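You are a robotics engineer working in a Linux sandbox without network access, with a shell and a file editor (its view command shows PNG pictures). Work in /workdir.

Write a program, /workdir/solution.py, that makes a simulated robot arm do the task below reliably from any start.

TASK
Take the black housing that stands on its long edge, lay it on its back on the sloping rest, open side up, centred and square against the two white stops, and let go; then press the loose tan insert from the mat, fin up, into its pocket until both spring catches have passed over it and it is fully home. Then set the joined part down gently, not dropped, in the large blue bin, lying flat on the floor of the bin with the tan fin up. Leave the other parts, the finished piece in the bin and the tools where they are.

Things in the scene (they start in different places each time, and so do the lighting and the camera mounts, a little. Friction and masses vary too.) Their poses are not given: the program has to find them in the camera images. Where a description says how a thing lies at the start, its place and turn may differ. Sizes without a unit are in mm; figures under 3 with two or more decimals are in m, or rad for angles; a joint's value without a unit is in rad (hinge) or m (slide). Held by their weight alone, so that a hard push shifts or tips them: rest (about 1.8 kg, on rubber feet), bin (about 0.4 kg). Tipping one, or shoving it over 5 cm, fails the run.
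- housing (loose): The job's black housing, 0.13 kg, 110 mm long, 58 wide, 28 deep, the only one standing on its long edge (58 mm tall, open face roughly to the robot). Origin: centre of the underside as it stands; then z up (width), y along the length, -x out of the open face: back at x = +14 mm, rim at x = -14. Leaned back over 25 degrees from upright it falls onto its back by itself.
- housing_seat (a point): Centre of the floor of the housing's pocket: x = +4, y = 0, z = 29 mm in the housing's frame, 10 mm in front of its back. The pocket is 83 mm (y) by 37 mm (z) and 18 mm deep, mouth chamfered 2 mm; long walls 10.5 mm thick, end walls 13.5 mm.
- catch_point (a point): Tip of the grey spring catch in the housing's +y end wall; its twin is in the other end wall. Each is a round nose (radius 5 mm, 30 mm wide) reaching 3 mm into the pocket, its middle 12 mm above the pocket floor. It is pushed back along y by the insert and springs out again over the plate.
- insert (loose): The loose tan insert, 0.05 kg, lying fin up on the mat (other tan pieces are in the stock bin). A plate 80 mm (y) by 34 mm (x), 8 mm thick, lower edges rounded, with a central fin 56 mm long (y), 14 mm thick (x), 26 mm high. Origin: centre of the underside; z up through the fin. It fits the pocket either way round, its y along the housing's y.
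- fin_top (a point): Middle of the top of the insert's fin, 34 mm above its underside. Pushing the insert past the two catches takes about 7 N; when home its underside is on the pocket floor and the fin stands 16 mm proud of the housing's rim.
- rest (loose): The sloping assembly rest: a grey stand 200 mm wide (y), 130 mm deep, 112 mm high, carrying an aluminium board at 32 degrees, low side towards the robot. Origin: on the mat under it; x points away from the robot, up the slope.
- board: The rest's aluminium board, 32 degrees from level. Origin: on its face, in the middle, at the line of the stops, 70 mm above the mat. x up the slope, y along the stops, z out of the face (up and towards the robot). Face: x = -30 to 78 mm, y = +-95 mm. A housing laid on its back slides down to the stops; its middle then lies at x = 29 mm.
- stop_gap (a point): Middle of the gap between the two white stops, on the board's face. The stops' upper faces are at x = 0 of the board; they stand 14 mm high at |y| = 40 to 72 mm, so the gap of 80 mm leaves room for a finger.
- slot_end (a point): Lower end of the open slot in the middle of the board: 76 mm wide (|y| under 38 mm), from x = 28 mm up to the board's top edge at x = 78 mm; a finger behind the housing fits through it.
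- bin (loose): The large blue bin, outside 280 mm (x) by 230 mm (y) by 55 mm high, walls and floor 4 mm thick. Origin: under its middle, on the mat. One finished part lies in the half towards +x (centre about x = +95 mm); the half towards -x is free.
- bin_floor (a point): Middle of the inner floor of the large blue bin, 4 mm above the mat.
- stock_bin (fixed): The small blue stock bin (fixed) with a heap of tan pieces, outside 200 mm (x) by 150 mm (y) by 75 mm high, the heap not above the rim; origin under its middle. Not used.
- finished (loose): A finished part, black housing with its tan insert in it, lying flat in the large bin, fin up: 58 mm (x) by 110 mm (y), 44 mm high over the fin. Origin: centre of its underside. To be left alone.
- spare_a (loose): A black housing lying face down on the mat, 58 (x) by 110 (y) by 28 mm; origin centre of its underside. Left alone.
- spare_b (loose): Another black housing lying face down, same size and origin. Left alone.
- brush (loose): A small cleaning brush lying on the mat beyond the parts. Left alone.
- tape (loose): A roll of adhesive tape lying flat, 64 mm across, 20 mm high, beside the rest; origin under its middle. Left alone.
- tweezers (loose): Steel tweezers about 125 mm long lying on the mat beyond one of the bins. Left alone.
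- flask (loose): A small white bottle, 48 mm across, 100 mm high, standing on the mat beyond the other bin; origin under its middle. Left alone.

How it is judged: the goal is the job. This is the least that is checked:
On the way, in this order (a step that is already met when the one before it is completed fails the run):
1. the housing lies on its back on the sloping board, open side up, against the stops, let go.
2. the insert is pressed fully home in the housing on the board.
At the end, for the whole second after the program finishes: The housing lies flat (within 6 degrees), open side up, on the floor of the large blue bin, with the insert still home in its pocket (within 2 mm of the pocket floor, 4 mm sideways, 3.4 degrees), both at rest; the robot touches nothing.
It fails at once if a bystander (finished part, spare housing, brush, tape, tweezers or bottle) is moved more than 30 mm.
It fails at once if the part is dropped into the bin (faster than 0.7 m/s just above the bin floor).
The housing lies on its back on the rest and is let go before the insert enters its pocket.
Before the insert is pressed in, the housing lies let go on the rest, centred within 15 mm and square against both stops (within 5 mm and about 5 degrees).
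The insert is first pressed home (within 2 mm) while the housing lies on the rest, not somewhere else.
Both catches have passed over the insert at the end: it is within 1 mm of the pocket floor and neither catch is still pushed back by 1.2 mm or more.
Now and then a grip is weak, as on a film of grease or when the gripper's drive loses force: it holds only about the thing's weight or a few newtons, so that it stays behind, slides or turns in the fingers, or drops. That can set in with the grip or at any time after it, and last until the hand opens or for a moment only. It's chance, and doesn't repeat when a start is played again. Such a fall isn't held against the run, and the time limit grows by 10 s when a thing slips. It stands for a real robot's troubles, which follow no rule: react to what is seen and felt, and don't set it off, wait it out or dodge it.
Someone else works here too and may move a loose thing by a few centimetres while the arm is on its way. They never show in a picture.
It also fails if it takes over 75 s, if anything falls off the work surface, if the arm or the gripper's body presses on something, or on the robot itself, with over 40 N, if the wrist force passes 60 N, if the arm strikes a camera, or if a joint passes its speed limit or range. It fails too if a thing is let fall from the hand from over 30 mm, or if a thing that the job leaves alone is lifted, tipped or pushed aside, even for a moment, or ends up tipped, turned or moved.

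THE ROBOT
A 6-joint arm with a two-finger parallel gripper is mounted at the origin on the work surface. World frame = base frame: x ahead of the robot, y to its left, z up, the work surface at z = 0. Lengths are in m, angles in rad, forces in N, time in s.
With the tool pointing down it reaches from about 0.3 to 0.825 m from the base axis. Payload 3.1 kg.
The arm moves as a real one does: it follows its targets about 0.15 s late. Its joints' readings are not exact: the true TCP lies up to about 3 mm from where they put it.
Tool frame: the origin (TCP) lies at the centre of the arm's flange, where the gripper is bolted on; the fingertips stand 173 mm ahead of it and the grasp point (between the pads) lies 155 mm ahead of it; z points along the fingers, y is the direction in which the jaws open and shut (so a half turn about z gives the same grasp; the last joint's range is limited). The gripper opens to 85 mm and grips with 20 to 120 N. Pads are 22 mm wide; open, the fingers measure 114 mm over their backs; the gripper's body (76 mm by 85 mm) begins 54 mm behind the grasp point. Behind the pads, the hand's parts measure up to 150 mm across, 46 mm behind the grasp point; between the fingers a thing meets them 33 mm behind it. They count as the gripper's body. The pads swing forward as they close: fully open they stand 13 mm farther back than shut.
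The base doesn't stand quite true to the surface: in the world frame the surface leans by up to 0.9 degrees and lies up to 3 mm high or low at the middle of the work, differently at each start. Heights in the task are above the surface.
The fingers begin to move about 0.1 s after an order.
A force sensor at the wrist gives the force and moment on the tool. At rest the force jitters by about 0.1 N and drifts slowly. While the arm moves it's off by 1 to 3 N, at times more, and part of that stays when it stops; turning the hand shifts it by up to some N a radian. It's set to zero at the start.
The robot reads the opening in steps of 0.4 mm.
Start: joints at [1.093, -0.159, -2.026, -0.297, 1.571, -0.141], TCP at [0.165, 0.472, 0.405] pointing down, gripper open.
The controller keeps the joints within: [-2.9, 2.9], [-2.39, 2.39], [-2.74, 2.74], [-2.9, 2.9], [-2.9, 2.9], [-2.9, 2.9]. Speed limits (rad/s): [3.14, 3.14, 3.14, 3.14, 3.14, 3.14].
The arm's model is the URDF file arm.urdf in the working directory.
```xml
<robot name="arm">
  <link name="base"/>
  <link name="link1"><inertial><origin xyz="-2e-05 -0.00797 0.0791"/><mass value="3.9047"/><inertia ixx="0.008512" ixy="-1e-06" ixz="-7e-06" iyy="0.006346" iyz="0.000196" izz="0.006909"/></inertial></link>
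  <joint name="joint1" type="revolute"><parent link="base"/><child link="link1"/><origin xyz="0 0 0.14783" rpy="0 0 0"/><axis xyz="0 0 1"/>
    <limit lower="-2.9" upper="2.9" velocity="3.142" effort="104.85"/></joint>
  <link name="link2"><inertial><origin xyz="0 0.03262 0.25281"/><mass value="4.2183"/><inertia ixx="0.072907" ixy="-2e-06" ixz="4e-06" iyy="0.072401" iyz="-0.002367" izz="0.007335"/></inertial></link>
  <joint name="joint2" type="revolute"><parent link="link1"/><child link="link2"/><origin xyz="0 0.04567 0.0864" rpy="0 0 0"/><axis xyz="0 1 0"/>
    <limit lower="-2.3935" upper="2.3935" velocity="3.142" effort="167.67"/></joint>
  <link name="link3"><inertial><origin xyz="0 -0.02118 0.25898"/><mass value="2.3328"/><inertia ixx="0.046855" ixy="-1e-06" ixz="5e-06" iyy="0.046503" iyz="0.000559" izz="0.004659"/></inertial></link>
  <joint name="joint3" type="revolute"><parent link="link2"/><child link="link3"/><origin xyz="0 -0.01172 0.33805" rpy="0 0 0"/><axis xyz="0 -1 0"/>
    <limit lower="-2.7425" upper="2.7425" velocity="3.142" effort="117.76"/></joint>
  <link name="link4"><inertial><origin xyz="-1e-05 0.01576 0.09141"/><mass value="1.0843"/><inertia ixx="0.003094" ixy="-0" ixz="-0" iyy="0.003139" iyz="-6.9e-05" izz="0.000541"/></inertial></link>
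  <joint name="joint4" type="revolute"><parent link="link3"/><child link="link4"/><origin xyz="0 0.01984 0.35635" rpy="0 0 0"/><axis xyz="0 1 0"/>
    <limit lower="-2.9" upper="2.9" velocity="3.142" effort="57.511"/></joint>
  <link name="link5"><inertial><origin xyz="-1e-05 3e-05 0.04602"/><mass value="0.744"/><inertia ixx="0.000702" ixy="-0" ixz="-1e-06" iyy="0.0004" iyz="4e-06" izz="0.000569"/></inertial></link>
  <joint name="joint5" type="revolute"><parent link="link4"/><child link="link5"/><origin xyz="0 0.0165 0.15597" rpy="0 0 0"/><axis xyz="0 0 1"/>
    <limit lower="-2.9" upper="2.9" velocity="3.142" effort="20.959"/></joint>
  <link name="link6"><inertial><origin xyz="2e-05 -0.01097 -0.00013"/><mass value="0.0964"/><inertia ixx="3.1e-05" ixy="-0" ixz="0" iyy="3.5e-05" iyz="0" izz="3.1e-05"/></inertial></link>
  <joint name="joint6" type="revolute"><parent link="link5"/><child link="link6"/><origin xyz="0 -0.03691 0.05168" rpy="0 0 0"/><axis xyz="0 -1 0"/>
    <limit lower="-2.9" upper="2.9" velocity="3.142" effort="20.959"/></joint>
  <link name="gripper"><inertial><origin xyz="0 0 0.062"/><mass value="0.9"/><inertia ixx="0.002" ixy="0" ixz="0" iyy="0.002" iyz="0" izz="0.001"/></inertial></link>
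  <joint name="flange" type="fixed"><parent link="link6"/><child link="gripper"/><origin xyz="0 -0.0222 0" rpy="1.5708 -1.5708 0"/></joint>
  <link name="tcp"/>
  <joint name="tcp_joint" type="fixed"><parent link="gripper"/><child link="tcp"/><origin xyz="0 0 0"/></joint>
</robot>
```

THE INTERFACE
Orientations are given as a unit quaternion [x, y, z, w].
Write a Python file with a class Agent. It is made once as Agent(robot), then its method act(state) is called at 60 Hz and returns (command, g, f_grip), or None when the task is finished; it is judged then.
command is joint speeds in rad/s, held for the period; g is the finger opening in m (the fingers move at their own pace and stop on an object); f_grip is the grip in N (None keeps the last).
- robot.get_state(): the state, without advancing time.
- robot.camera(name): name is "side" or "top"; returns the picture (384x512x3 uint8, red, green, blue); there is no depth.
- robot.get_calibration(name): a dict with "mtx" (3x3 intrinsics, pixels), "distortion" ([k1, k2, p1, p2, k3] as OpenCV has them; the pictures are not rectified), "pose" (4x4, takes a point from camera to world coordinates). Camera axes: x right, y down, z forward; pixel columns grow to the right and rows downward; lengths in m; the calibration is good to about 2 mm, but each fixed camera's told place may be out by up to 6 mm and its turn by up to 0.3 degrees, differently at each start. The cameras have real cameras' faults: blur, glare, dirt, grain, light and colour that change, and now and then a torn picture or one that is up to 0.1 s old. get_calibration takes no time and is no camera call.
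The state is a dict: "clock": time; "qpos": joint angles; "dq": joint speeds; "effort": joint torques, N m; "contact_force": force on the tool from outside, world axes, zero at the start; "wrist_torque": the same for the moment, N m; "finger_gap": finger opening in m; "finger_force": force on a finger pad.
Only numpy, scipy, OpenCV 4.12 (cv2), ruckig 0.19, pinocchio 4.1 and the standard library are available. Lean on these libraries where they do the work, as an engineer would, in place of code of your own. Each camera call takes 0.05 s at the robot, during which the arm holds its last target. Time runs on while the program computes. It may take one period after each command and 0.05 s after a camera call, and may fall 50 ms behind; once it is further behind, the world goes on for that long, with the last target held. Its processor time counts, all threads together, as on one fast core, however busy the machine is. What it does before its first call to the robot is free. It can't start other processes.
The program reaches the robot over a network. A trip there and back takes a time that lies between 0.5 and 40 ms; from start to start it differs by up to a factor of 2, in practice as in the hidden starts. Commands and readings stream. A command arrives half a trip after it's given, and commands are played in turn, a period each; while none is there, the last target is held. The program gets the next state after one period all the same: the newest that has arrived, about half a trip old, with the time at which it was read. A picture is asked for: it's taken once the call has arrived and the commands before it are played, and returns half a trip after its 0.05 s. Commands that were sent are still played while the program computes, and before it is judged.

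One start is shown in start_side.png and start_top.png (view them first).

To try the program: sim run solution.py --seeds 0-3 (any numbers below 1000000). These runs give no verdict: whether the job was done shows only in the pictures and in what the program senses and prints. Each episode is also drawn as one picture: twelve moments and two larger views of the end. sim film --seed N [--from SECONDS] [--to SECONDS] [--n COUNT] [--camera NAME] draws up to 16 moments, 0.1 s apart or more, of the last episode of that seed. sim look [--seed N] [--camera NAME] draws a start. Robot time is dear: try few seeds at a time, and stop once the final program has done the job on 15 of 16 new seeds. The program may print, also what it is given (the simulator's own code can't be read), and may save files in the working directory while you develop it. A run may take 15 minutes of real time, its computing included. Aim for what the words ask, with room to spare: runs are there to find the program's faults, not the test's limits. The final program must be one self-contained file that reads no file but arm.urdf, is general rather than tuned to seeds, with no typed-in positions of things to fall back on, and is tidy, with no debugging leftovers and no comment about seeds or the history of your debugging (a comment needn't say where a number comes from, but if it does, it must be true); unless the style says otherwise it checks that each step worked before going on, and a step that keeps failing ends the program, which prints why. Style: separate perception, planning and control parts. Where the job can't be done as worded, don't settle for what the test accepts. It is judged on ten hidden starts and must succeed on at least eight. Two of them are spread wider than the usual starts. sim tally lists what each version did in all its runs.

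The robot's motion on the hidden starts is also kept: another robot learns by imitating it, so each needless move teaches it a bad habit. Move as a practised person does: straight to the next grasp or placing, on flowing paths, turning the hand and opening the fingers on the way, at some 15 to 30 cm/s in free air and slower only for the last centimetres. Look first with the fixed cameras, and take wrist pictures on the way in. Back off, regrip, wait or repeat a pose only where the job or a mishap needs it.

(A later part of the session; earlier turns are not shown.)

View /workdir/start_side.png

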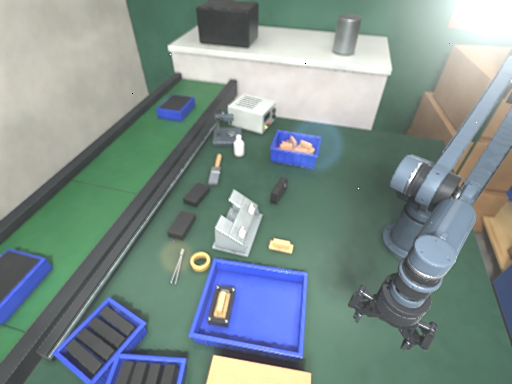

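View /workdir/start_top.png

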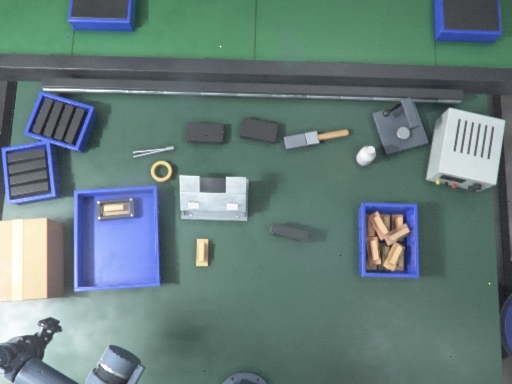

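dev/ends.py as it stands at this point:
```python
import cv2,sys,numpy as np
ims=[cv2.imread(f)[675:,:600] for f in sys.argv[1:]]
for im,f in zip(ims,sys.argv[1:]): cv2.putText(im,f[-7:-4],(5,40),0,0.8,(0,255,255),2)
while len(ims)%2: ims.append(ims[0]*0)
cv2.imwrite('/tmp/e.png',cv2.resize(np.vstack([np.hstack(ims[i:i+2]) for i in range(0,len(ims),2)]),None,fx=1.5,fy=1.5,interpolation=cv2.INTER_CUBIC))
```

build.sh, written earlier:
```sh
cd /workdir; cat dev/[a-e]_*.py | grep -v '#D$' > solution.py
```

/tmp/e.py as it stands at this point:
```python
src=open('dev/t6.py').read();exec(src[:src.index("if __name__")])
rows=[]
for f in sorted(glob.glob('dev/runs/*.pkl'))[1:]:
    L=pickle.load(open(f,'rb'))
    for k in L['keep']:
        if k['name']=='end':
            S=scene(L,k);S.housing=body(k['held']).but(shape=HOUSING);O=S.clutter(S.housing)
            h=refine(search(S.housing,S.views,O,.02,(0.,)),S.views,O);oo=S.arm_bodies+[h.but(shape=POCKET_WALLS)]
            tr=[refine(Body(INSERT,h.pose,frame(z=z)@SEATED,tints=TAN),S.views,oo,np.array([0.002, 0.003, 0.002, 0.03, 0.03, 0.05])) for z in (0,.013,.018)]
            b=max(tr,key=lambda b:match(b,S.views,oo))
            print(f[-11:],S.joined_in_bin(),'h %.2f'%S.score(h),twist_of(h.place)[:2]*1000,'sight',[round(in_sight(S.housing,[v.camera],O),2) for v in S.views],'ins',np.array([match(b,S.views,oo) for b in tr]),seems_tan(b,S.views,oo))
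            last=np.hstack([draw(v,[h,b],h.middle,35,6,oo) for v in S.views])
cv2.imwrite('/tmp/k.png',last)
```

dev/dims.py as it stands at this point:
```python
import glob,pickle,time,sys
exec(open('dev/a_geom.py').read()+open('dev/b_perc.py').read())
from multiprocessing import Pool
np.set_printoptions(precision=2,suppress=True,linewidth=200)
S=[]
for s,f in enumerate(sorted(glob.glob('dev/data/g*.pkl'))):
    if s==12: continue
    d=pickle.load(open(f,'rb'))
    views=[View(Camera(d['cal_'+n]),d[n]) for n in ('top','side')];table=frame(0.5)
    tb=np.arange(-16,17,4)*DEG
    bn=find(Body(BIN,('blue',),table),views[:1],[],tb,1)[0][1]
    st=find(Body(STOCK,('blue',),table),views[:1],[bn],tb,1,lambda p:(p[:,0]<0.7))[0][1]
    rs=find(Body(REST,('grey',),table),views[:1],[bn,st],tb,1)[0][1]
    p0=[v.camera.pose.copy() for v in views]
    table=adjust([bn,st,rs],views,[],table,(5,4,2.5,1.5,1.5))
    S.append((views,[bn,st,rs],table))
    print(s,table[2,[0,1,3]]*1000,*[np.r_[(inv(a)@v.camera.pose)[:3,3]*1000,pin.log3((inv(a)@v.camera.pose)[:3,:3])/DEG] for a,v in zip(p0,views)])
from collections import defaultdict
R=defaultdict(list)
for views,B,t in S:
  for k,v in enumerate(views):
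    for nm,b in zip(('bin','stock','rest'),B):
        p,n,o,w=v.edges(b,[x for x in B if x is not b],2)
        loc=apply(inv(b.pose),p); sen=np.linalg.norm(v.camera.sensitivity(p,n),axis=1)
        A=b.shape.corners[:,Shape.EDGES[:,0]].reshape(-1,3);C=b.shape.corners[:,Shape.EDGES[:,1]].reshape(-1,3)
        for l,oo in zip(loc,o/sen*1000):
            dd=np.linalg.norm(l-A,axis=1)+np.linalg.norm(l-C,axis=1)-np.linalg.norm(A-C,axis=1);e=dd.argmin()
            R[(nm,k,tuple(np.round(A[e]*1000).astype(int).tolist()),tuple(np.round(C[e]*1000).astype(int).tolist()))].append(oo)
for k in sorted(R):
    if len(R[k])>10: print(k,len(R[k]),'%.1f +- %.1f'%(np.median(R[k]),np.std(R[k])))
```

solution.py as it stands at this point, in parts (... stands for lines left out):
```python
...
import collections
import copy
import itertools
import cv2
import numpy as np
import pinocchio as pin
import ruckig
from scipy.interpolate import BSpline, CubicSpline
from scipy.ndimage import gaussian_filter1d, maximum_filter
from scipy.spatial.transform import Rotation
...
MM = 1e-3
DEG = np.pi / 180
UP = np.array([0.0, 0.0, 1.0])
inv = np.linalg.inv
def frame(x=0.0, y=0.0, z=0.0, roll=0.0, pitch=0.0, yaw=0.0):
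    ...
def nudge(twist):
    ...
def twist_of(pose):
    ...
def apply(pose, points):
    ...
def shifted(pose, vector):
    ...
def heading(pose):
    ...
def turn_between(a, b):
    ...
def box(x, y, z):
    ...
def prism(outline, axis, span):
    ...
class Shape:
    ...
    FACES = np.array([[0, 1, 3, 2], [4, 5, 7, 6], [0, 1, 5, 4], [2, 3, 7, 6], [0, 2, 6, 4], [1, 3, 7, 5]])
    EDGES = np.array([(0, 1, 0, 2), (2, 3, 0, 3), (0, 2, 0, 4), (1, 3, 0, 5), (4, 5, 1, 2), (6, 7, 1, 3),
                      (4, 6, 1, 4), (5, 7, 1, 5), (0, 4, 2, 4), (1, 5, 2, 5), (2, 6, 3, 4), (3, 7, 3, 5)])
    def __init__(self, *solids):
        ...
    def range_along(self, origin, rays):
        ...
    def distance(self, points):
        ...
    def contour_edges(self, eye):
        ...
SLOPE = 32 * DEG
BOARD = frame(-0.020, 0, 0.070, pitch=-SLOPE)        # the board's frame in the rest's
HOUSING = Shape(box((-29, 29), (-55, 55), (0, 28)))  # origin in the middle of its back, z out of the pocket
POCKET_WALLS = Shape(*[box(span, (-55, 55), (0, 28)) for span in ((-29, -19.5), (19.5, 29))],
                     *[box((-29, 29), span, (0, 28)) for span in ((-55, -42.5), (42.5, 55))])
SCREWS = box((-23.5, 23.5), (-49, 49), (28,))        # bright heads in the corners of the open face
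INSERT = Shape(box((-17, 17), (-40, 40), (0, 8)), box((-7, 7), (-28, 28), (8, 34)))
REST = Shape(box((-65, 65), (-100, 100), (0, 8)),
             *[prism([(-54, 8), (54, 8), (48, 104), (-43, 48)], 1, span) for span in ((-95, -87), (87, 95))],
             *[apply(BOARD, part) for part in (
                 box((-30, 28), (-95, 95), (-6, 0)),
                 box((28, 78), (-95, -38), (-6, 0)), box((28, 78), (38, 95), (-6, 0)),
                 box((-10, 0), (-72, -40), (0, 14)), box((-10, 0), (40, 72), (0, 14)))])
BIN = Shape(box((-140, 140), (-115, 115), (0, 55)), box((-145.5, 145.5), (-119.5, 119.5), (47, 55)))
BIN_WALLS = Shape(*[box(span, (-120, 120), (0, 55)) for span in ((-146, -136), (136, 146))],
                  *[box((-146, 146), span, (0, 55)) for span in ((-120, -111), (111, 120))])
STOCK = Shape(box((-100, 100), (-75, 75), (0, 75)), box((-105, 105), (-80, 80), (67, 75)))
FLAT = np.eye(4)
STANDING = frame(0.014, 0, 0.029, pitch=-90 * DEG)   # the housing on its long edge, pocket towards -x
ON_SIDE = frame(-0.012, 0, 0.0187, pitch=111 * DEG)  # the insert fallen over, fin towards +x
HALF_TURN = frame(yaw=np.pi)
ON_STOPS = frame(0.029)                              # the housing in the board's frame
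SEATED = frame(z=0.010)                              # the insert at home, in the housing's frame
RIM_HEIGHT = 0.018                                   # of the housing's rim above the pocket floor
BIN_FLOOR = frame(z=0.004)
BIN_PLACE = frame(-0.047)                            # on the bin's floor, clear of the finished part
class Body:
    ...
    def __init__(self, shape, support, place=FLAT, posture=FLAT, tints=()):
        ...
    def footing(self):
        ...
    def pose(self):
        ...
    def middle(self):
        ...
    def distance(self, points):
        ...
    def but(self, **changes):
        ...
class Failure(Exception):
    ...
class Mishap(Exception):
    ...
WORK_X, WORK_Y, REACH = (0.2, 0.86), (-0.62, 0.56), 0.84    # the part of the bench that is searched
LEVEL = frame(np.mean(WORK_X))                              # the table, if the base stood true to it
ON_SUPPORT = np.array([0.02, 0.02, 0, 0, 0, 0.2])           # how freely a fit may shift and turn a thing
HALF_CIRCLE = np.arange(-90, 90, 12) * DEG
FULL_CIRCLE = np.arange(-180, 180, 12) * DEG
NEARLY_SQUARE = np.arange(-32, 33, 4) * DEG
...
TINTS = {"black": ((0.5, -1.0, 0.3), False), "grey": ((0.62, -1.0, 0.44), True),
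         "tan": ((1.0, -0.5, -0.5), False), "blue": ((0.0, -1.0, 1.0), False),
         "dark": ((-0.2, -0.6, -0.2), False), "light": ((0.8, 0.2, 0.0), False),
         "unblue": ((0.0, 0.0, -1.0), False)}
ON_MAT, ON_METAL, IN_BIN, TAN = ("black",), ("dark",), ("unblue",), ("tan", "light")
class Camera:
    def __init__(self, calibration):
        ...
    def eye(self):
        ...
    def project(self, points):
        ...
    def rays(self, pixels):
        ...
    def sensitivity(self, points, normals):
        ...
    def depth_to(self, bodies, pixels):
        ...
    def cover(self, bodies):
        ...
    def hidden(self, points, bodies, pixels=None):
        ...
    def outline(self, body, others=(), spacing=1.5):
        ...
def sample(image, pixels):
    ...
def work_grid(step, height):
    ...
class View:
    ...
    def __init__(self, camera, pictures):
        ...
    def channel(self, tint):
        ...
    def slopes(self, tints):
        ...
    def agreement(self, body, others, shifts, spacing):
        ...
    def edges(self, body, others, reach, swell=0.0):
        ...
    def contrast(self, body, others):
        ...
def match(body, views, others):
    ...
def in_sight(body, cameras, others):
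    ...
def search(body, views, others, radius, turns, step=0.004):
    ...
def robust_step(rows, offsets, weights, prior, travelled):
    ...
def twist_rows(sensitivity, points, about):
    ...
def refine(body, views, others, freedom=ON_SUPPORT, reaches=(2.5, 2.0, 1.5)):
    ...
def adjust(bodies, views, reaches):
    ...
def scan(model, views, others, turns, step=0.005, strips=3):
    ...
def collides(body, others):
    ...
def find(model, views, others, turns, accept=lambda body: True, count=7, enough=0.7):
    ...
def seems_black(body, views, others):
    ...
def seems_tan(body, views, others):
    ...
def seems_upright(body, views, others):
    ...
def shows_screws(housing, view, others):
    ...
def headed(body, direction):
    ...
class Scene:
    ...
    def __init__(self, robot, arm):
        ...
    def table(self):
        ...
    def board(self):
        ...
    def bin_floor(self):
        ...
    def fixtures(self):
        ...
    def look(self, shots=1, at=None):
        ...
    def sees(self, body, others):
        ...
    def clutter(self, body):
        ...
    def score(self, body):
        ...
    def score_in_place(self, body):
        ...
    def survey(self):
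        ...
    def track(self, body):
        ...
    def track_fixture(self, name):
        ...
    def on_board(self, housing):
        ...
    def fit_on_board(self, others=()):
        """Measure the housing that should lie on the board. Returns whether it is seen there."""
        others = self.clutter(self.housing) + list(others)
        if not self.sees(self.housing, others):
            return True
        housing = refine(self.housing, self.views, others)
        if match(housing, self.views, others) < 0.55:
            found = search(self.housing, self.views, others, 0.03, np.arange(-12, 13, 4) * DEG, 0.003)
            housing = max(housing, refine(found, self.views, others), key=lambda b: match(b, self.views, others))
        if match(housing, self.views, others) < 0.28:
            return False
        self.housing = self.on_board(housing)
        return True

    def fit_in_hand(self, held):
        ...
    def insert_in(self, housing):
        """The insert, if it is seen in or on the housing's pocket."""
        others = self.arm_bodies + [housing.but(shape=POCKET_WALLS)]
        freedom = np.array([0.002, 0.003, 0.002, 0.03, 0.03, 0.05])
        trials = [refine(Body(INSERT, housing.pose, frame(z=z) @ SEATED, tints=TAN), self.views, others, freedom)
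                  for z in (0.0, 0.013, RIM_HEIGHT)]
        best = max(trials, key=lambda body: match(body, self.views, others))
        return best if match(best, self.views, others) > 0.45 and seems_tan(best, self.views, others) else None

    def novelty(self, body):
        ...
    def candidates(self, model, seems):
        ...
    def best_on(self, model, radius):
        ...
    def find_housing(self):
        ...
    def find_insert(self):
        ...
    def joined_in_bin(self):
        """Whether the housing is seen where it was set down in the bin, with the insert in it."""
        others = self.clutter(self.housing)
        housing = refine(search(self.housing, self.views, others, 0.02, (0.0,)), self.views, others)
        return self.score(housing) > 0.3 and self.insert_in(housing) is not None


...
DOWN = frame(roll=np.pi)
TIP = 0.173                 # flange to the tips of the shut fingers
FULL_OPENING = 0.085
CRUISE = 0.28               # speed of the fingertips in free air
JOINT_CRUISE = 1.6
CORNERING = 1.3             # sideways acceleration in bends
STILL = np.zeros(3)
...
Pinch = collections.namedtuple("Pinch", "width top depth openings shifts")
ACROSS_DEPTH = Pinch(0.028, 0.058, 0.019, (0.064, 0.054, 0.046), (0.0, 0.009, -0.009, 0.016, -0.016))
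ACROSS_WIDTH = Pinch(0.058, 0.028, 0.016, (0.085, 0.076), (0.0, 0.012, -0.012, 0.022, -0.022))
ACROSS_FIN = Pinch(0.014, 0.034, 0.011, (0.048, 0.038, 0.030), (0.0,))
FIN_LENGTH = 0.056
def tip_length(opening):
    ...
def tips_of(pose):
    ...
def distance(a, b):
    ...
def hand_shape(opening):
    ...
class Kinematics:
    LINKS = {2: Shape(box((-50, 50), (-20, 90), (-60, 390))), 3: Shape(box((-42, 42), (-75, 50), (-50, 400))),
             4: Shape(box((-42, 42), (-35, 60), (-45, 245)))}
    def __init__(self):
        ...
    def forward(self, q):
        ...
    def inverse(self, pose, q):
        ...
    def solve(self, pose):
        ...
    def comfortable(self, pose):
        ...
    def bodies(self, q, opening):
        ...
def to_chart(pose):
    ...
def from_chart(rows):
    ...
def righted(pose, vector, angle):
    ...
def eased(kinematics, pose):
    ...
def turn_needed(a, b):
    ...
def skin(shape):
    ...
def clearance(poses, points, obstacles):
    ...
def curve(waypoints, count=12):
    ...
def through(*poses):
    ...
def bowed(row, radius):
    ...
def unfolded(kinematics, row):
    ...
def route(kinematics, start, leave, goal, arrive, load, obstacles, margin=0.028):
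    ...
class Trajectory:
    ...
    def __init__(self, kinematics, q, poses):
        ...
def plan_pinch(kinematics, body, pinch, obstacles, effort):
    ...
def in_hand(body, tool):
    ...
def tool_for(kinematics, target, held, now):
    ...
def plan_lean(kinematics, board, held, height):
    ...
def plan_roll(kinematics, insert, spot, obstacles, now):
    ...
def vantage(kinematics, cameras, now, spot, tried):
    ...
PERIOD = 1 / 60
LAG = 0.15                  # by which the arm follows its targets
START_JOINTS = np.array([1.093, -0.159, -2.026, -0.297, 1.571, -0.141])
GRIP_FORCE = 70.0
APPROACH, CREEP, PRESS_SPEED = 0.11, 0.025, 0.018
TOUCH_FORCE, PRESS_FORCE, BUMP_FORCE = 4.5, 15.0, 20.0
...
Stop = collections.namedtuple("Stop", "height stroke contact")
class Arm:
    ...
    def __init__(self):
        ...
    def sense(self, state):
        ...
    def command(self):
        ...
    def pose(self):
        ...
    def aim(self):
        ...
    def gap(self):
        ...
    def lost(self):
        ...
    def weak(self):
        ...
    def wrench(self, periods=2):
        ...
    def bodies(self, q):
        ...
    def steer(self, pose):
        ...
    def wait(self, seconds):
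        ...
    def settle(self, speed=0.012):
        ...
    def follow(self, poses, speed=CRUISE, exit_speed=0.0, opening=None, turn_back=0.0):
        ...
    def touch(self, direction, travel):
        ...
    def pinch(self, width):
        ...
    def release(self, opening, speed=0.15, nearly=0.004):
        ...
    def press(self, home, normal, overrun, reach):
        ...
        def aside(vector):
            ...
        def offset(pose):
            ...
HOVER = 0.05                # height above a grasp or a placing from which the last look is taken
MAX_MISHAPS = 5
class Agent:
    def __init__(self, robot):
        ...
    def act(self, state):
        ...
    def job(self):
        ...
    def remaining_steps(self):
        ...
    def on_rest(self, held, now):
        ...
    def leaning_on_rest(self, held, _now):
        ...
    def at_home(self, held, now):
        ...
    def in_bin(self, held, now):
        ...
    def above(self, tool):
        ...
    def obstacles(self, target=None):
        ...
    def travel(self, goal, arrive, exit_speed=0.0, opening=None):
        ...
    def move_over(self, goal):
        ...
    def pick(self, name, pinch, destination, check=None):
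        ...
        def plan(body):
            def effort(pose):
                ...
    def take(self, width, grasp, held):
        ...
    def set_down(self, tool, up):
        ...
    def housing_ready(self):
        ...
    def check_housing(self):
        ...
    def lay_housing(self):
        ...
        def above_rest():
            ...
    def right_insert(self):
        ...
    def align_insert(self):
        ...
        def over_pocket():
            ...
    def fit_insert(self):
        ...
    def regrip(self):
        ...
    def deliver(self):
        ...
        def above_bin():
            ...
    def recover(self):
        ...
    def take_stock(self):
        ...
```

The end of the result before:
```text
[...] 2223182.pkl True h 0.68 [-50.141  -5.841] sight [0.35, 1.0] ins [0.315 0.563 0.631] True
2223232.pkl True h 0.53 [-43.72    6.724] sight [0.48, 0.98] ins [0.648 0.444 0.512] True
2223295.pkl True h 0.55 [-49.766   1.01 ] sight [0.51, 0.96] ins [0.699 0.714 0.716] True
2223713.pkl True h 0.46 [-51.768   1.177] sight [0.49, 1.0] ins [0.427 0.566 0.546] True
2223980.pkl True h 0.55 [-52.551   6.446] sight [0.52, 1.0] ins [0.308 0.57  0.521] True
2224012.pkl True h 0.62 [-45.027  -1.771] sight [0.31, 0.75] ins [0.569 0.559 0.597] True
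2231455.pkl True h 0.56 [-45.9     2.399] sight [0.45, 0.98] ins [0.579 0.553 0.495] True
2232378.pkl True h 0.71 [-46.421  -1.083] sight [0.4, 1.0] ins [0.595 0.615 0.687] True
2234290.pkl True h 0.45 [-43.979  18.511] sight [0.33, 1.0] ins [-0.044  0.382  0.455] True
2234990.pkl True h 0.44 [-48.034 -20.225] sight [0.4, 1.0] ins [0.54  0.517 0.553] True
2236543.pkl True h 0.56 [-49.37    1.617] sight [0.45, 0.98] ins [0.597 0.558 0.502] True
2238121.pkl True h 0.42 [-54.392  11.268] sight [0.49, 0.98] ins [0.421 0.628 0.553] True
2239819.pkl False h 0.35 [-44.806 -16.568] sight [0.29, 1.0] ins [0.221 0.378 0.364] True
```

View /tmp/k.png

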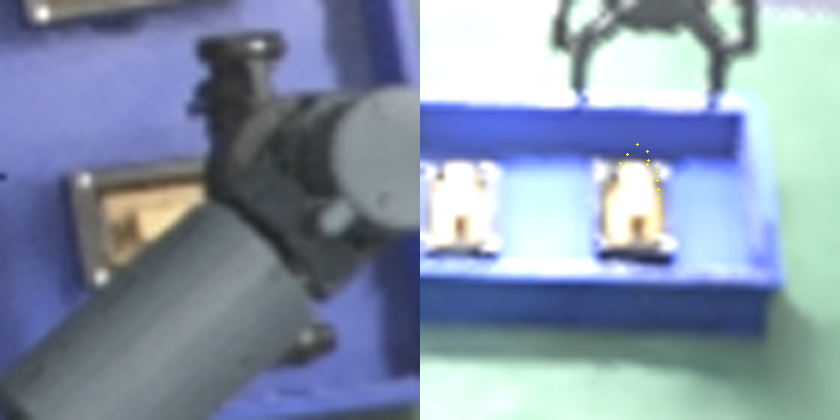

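```bash
cd /workdir; cat > /tmp/e.py <<'E'
src=open('dev/t6.py').read();exec(src[:src.index("if __name__")])
for f in sorted(glob.glob('dev/runs/*.pkl'))[1:]:
    L=pickle.load(open(f,'rb'))
    for k in L['keep']:
        if k['name'] in('end','onboard'):
            S=scene(L,k);S.housing=body(k['held']).but(shape=HOUSING);O=S.clutter(S.housing)
            h=refine(S.housing,S.views,O,0.25*ON_SUPPORT);oo=S.arm_bodies+[h.but(shape=POCKET_WALLS)]
            tr=[refine(Body(INSERT,h.pose,frame(z=z)@SEATED,tints=TAN),S.views,oo,np.array([0.002, 0.003, 0.002, 0.03, 0.03, 0.05])) for z in (0,.013,.018)]
            b=max(tr,key=lambda b:match(b,S.views,oo))
            print(k['name'],f[-11:],'h %.2f'%S.score(h),twist_of(h.place)[:2]*1000,'ins',np.array([match(b,S.views,oo) for b in tr]),seems_tan(b,S.views,oo))
E
OMP_NUM_THREADS=1 python /tmp/e.py | sort
```

```text
end 2212238.pkl h 0.65 [-45.635  -1.   ] ins [0.451 0.572 0.61 ] True
end 2212258.pkl h 0.62 [-45.671  -7.653] ins [0.274 0.542 0.535] True
end 2217517.pkl h 0.53 [-47.74   -2.302] ins [0.332 0.568 0.622] True
end 2223182.pkl h 0.68 [-49.908  -5.283] ins [0.316 0.576 0.634] True
end 2223232.pkl h 0.52 [-44.517   6.4  ] ins [0.648 0.615 0.613] True
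end 2223295.pkl h 0.55 [-49.754   0.99 ] ins [0.689 0.715 0.717] True
end 2223713.pkl h 0.46 [-51.791   1.254] ins [0.527 0.564 0.547] True
end 2223980.pkl h 0.55 [-52.469   5.7  ] ins [0.313 0.575 0.521] True
end 2224012.pkl h 0.62 [-45.081  -1.7  ] ins [0.562 0.559 0.594] True
end 2231455.pkl h 0.56 [-45.892   2.262] ins [0.579 0.551 0.495] True
end 2232378.pkl h 0.71 [-46.343  -0.883] ins [0.595 0.616 0.687] True
end 2234290.pkl h 0.29 [-43.962   4.657] ins [0.343 0.494 0.523] True
end 2234990.pkl h 0.44 [-47.561  -1.111] ins [0.593 0.595 0.64 ] True
end 2236543.pkl h 0.54 [-45.08   -0.124] ins [0.582 0.484 0.498] True
end 2238121.pkl h 0.38 [-50.702   0.319] ins [0.434 0.513 0.523] True
end 2239819.pkl h 0.26 [-44.467  -0.406] ins [0.271 0.475 0.505] True
onboard 2212000.pkl h 0.66 [27.74   1.095] ins [0.211 0.102 0.022] False
onboard 2212027.pkl h 0.59 [27.19   1.918] ins [ 0.133 -0.288 -0.125] False
onboard 2212238.pkl h 0.52 [26.077 -2.403] ins [-0.115 -0.053 -0.023] False
onboard 2212258.pkl h 0.55 [26.47 -5.96] ins [ 0.035  0.024 -0.007] False
onboard 2217517.pkl h 0.44 [26.747  0.762] ins [0.034 0.105 0.102] False
onboard 2223182.pkl h 0.59 [26.659  0.057] ins [0.024 0.125 0.016] False
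onboard 2223232.pkl h 0.63 [28.026 -3.783] ins [-0.203 -0.381 -0.25 ] False
onboard 2223295.pkl h 0.61 [26.044 -0.257] ins [0.13  0.055 0.05 ] False
onboard 2223713.pkl h 0.61 [26.026 -0.394] ins [-0.102  0.049  0.004] False
onboard 2223713.pkl h 0.62 [25.983 -0.361] ins [-0.022  0.041 -0.026] False
onboard 2223980.pkl h 0.56 [25.859  2.79 ] ins [-0.055  0.061 -0.011] False
onboard 2224012.pkl h 0.69 [24.989  0.358] ins [ 0.493 -0.269 -0.125] False
onboard 2227206.pkl h 0.59 [26.48   1.909] ins [ 0.034 -0.12  -0.034] False
onboard 2230337.pkl h 0.58 [26.44   1.783] ins [-0.028 -0.135 -0.077] False
onboard 2231455.pkl h 0.51 [27.385  0.659] ins [ 0.253 -0.003 -0.09 ] False
onboard 2232378.pkl h 0.67 [26.783  1.004] ins [ 0.312  0.062 -0.173] False
onboard 2234290.pkl h 0.55 [26.256  1.526] ins [-0.124 -0.039 -0.011] False
onboard 2234290.pkl h 0.56 [30.373  1.04 ] ins [-0.026 -0.145 -0.052] False
onboard 2234290.pkl h 0.56 [30.539  1.159] ins [-0.036 -0.029 -0.051] False
onboard 2234290.pkl h 0.58 [26.479  1.511] ins [-0.079 -0.057 -0.047] False
onboard 2234990.pkl h 0.64 [27.531  3.021] ins [0.226 0.116 0.039] False
onboard 2236543.pkl h 0.51 [27.273  5.977] ins [0.227 0.15  0.12 ] False
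onboard 2238121.pkl h 0.62 [26.276  1.408] ins [-0.214 -0.081 -0.065] False
onboard 2238121.pkl h 0.62 [26.279  1.391] ins [-0.231 -0.085 -0.076] False
onboard 2238121.pkl h 0.62 [26.281  1.401] ins [-0.152 -0.007 -0.029] False
onboard 2238121.pkl h 0.62 [26.311  1.332] ins [-0.204 -0.069 -0.055] False
onboard 2239819.pkl h 0.62 [26.938  4.403] ins [-0.023  0.123  0.141] False
```

```bash
cd /workdir; python - <<'E'
p='dev/b_perc.py';s=open(p).read()
s=s.replace("""        others = self.clutter(self.housing)
        housing = refine(search(self.housing, self.views, others, 0.02, (0.0,)), self.views, others)
        return self.score(housing) > 0.3 and""","""        housing = refine(self.housing, self.views, self.clutter(self.housing), 0.25 * ON_SUPPORT)
        return self.score(housing) > 0.15 and""")
s=s.replace("others) > 0.45 and seems_tan(best","others) > 0.38 and seems_tan(best")
open(p,'w').write(s)
E
bash dev/build.sh; sim run solution.py --seeds 200-203; python dev/ends.py pics/film_*_20[0-3].png
```

View /tmp/e.png

```text
seed 200: ran (25.07 s, 1.2 s of it while the program computed)
  peaks (forces smoothed over 0.04 s; joint_speed as a share of its limit): {'wrist_N': 19.82, 'joint_speed': 0.49}
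  printed:
    Done: the joined part lies in the bin.
seed 201: ran (24.6 s, 1.13 s of it while the program computed)
  peaks (forces smoothed over 0.04 s; joint_speed as a share of its limit): {'wrist_N': 17.52, 'joint_speed': 0.49}
  printed:
    Done: the joined part lies in the bin.
seed 202: ran (28.07 s, 1.32 s of it while the program computed)
  peaks (forces smoothed over 0.04 s; joint_speed as a share of its limit): {'wrist_N': 17.55, 'joint_speed': 0.42}
  printed:
    At 4.9 s: the grip went weak.
    At 5.0 s: the part slipped out of the fingers.
    Done: the joined part lies in the bin.
seed 203: ran (26.35 s, 1.24 s of it while the program computed)
  peaks (forces smoothed over 0.04 s; joint_speed as a share of its limit): {'wrist_N': 18.51, 'joint_speed': 0.48}; upsets: ['housing was moved 23 mm at 3.8 s']
  printed:
    Done: the joined part lies in the bin.
seed 200 drawn, picture: /workdir/pics/film_58_200.png
seed 201 drawn, picture: /workdir/pics/film_58_201.png
seed 202 drawn, picture: /workdir/pics/film_58_202.png
seed 203 drawn, picture: /workdir/pics/film_58_203.png
4 run
```

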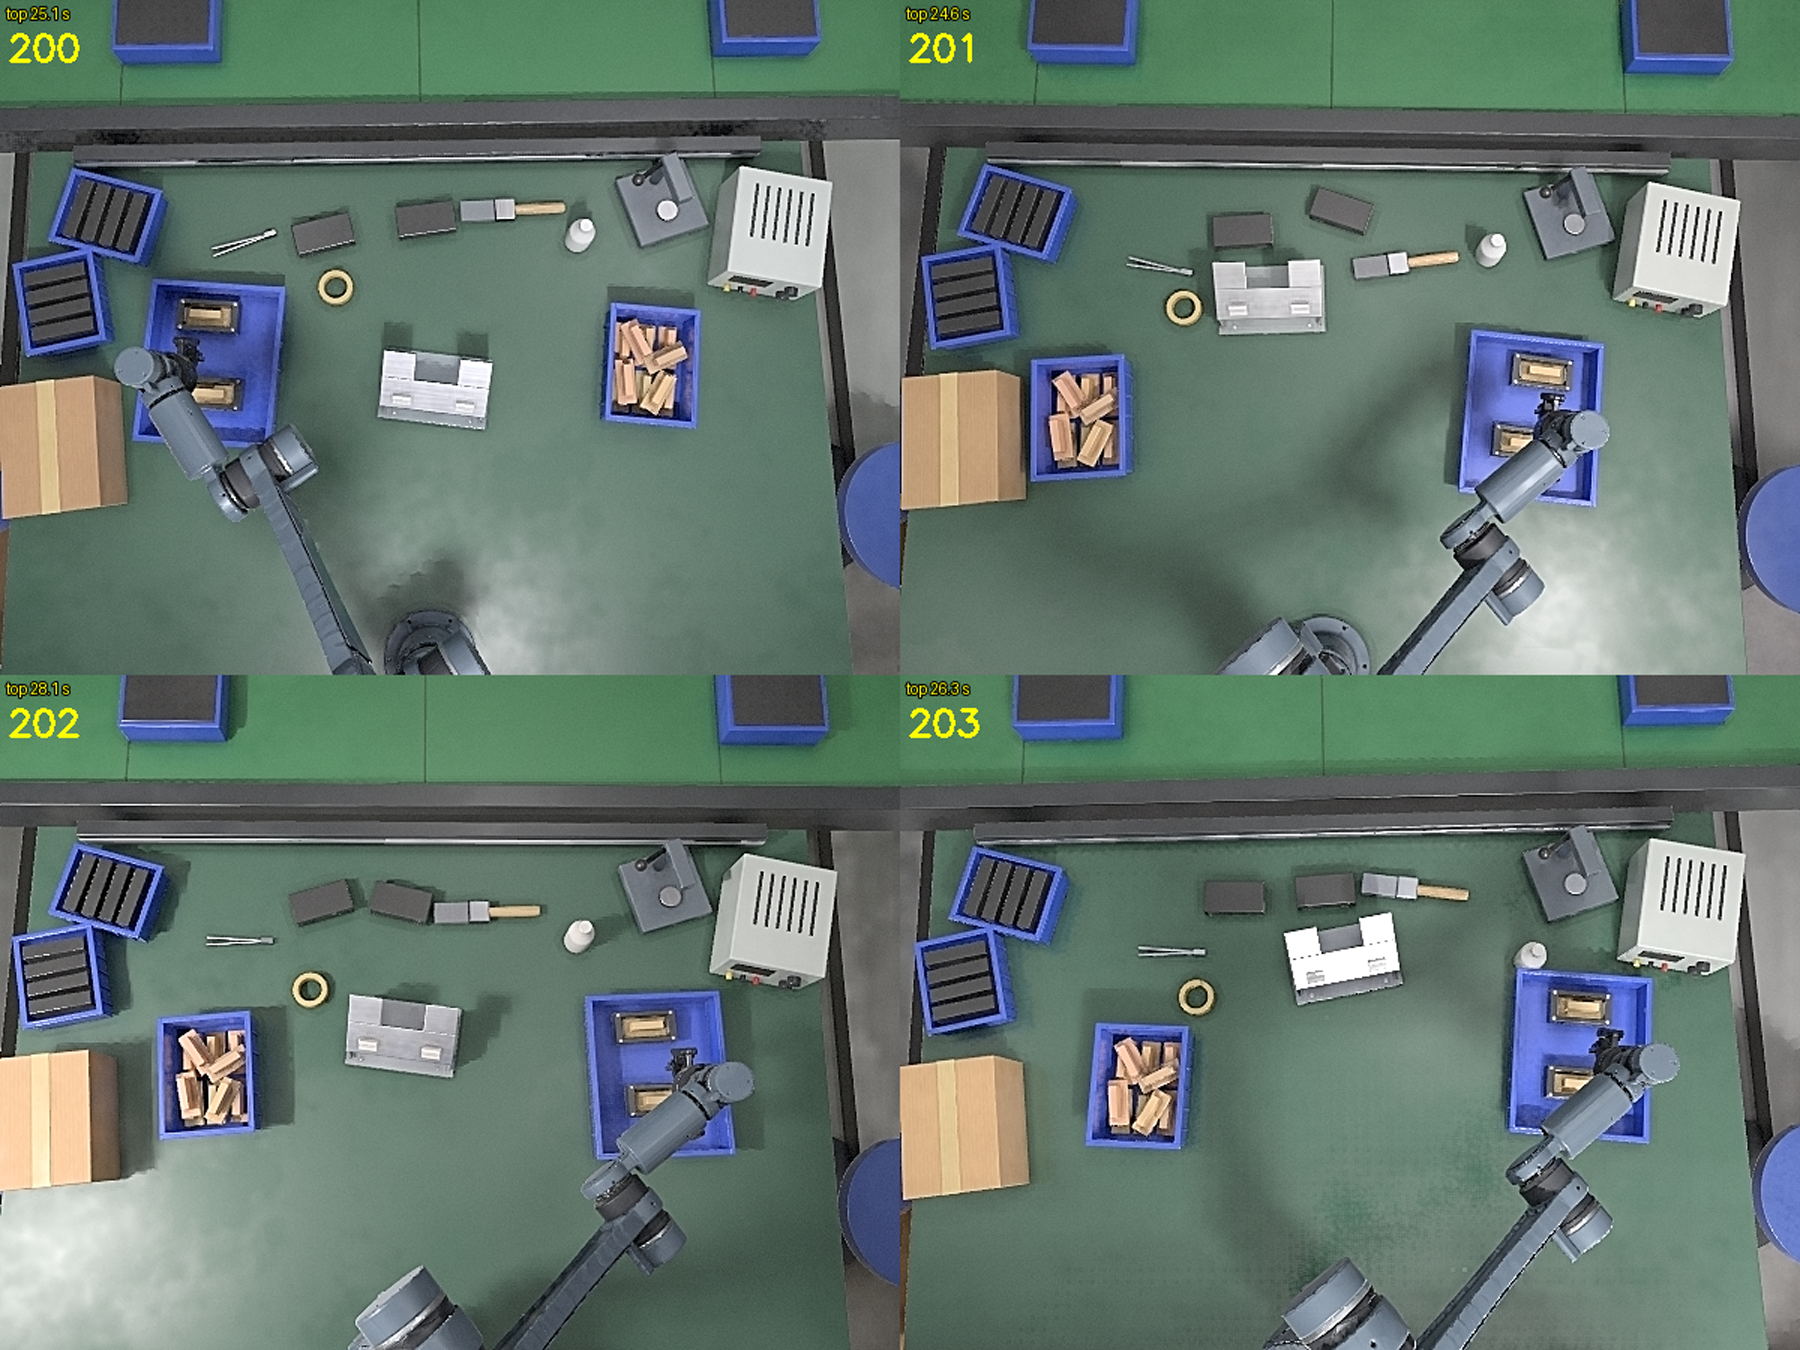

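```bash
cd /workdir; sim run solution.py --seeds 204-207; python dev/ends.py pics/film_*_20[4-7].png
```

View /tmp/e.png

```text
seed 204: ran (28.23 s, 2.61 s of it while the program computed)
  peaks (forces smoothed over 0.04 s; joint_speed as a share of its limit): {'wrist_N': 27.65, 'joint_speed': 0.51}
  printed:
    At 9.7 s: the hand bumped into something.
    Done: the joined part lies in the bin.
seed 205: ran (24.51 s, 1.2 s of it while the program computed)
  peaks (forces smoothed over 0.04 s; joint_speed as a share of its limit): {'wrist_N': 17.75, 'joint_speed': 0.49}; upsets: ['housing was moved 21 mm at 2.9 s']
  printed:
    Done: the joined part lies in the bin.
seed 206: ran (32.14 s, 3.94 s of it while the program computed)
  peaks (forces smoothed over 0.04 s; joint_speed as a share of its limit): {'wrist_N': 18.78, 'joint_speed': 0.49}; upsets: ['housing was moved 22 mm at 3.5 s']
  printed:
    At 3.9 s: the housing is no longer where it was.
    At 23.0 s: the grip went weak.
    At 24.2 s: the housing is no longer where it was.
    Giving up: the housing has fallen face down.
seed 207: ran (29.93 s, 3.62 s of it while the program computed)
  peaks (forces smoothed over 0.04 s; joint_speed as a share of its limit): {'wrist_N': 17.24, 'joint_speed': 0.48}; upsets: ['housing was moved 16 mm at 3.1 s']
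  printed:
    At 4.0 s: the housing is no longer where it was.
    Done: the joined part lies in the bin.
seed 204 drawn, picture: /workdir/pics/film_62_204.png
seed 205 drawn, picture: /workdir/pics/film_62_205.png
seed 206 drawn, picture: /workdir/pics/film_62_206.png
seed 207 drawn, picture: /workdir/pics/film_62_207.png
4 run
```

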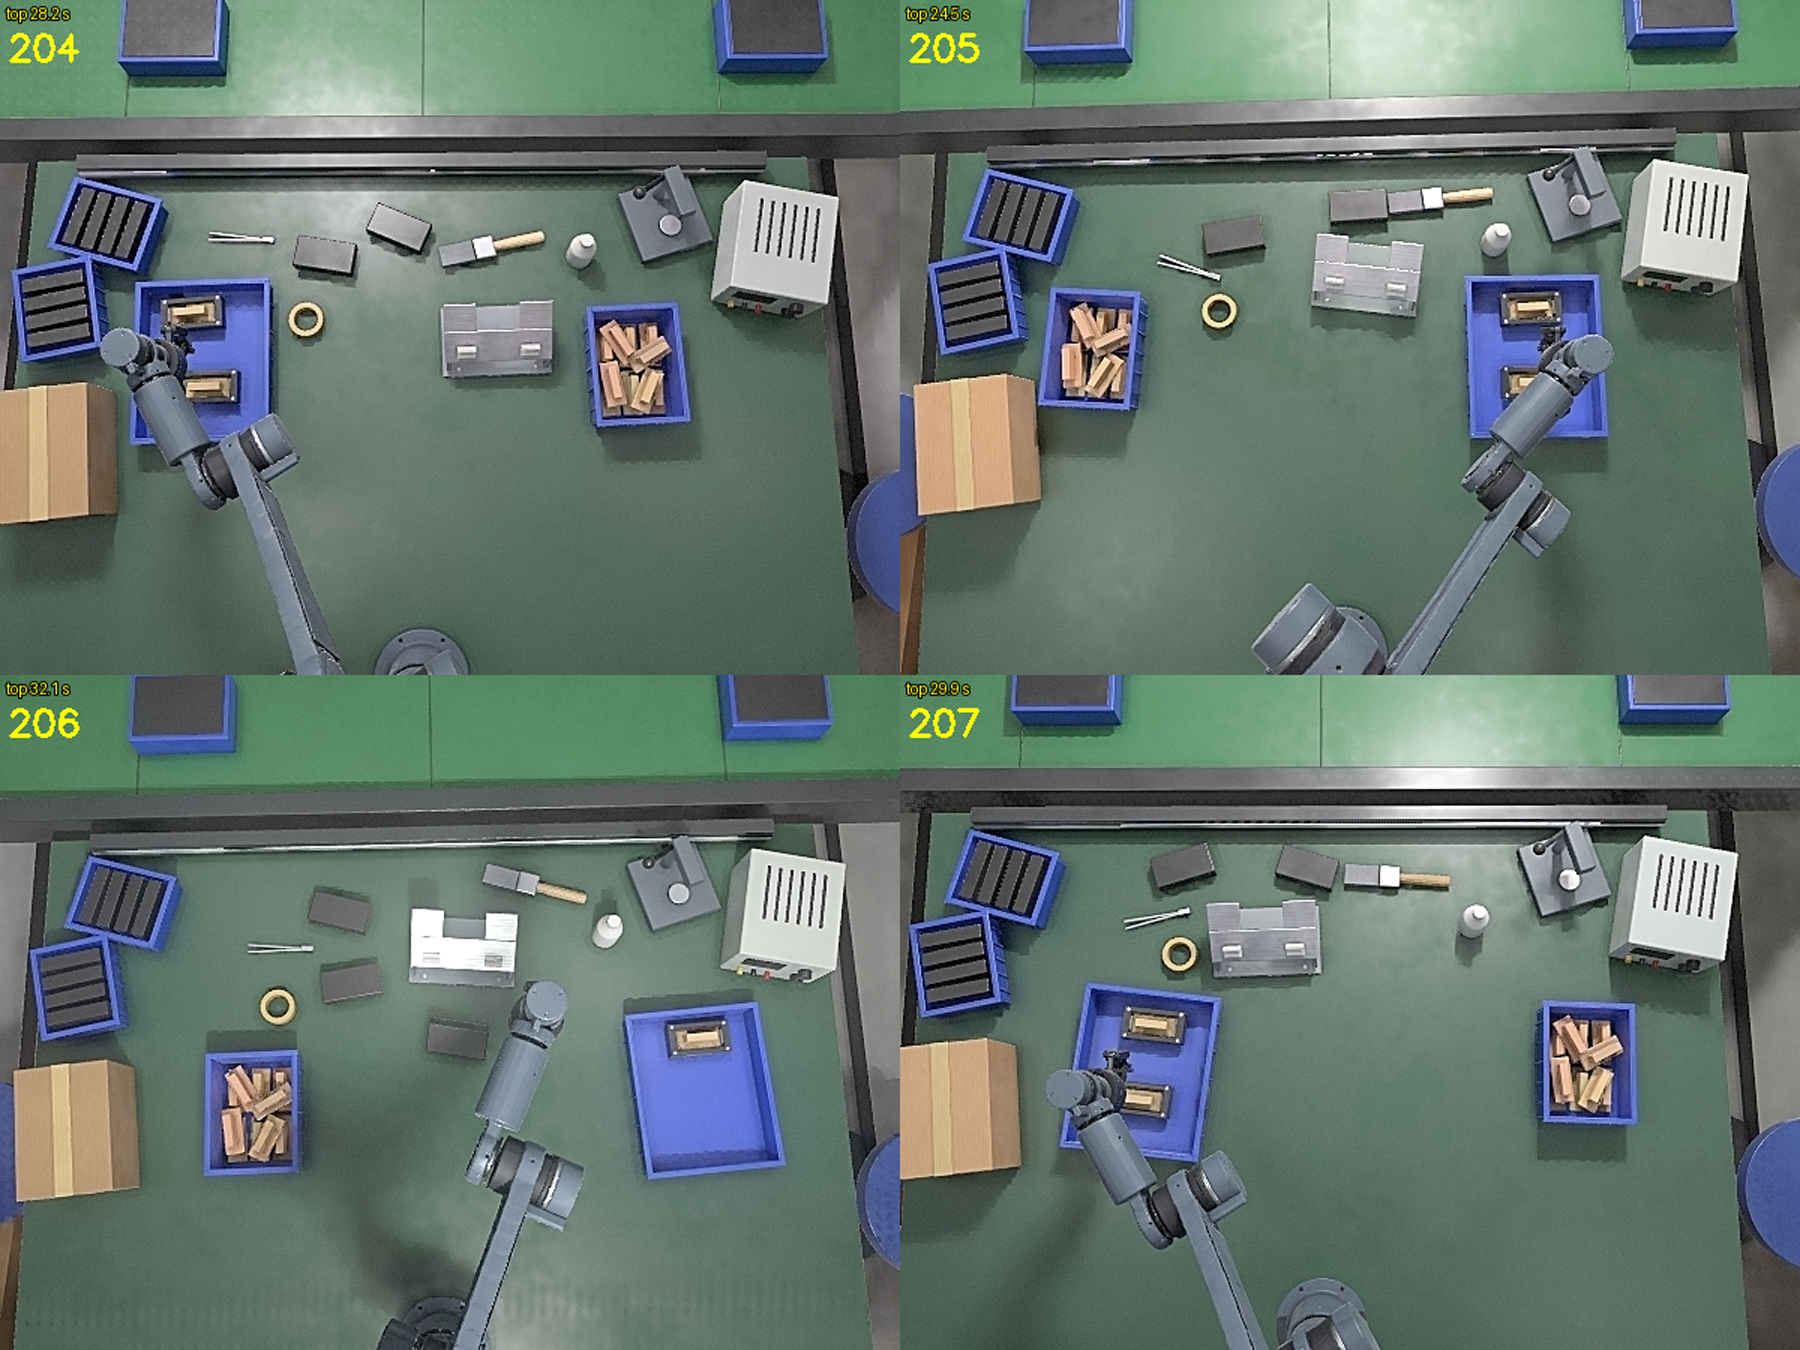

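```bash
cd /workdir; sim film --seed 206 --from 22.2 --to 24.6 --n 16 --camera side; sim film --seed 204 --from 8.2 --to 10.0 --n 16 --camera side; sim tally | tail -2
```

```text
picture: /workdir/pics/part_0_206.png
picture: /workdir/pics/part_1_204.png
version 17, dev/trial.py: 1 runs, on seeds 102; peak wrist force 20 N, highest fall 1 mm, largest shift of a thing to be left alone 0 mm
version 18, solution.py as it stands: 8 runs, on seeds 200-207; peak wrist force 28 N, highest fall 39 mm, largest shift of a thing to be left alone 0 mm
```

View /workdir/pics/part_0_206.png

View /workdir/pics/part_1_204.png

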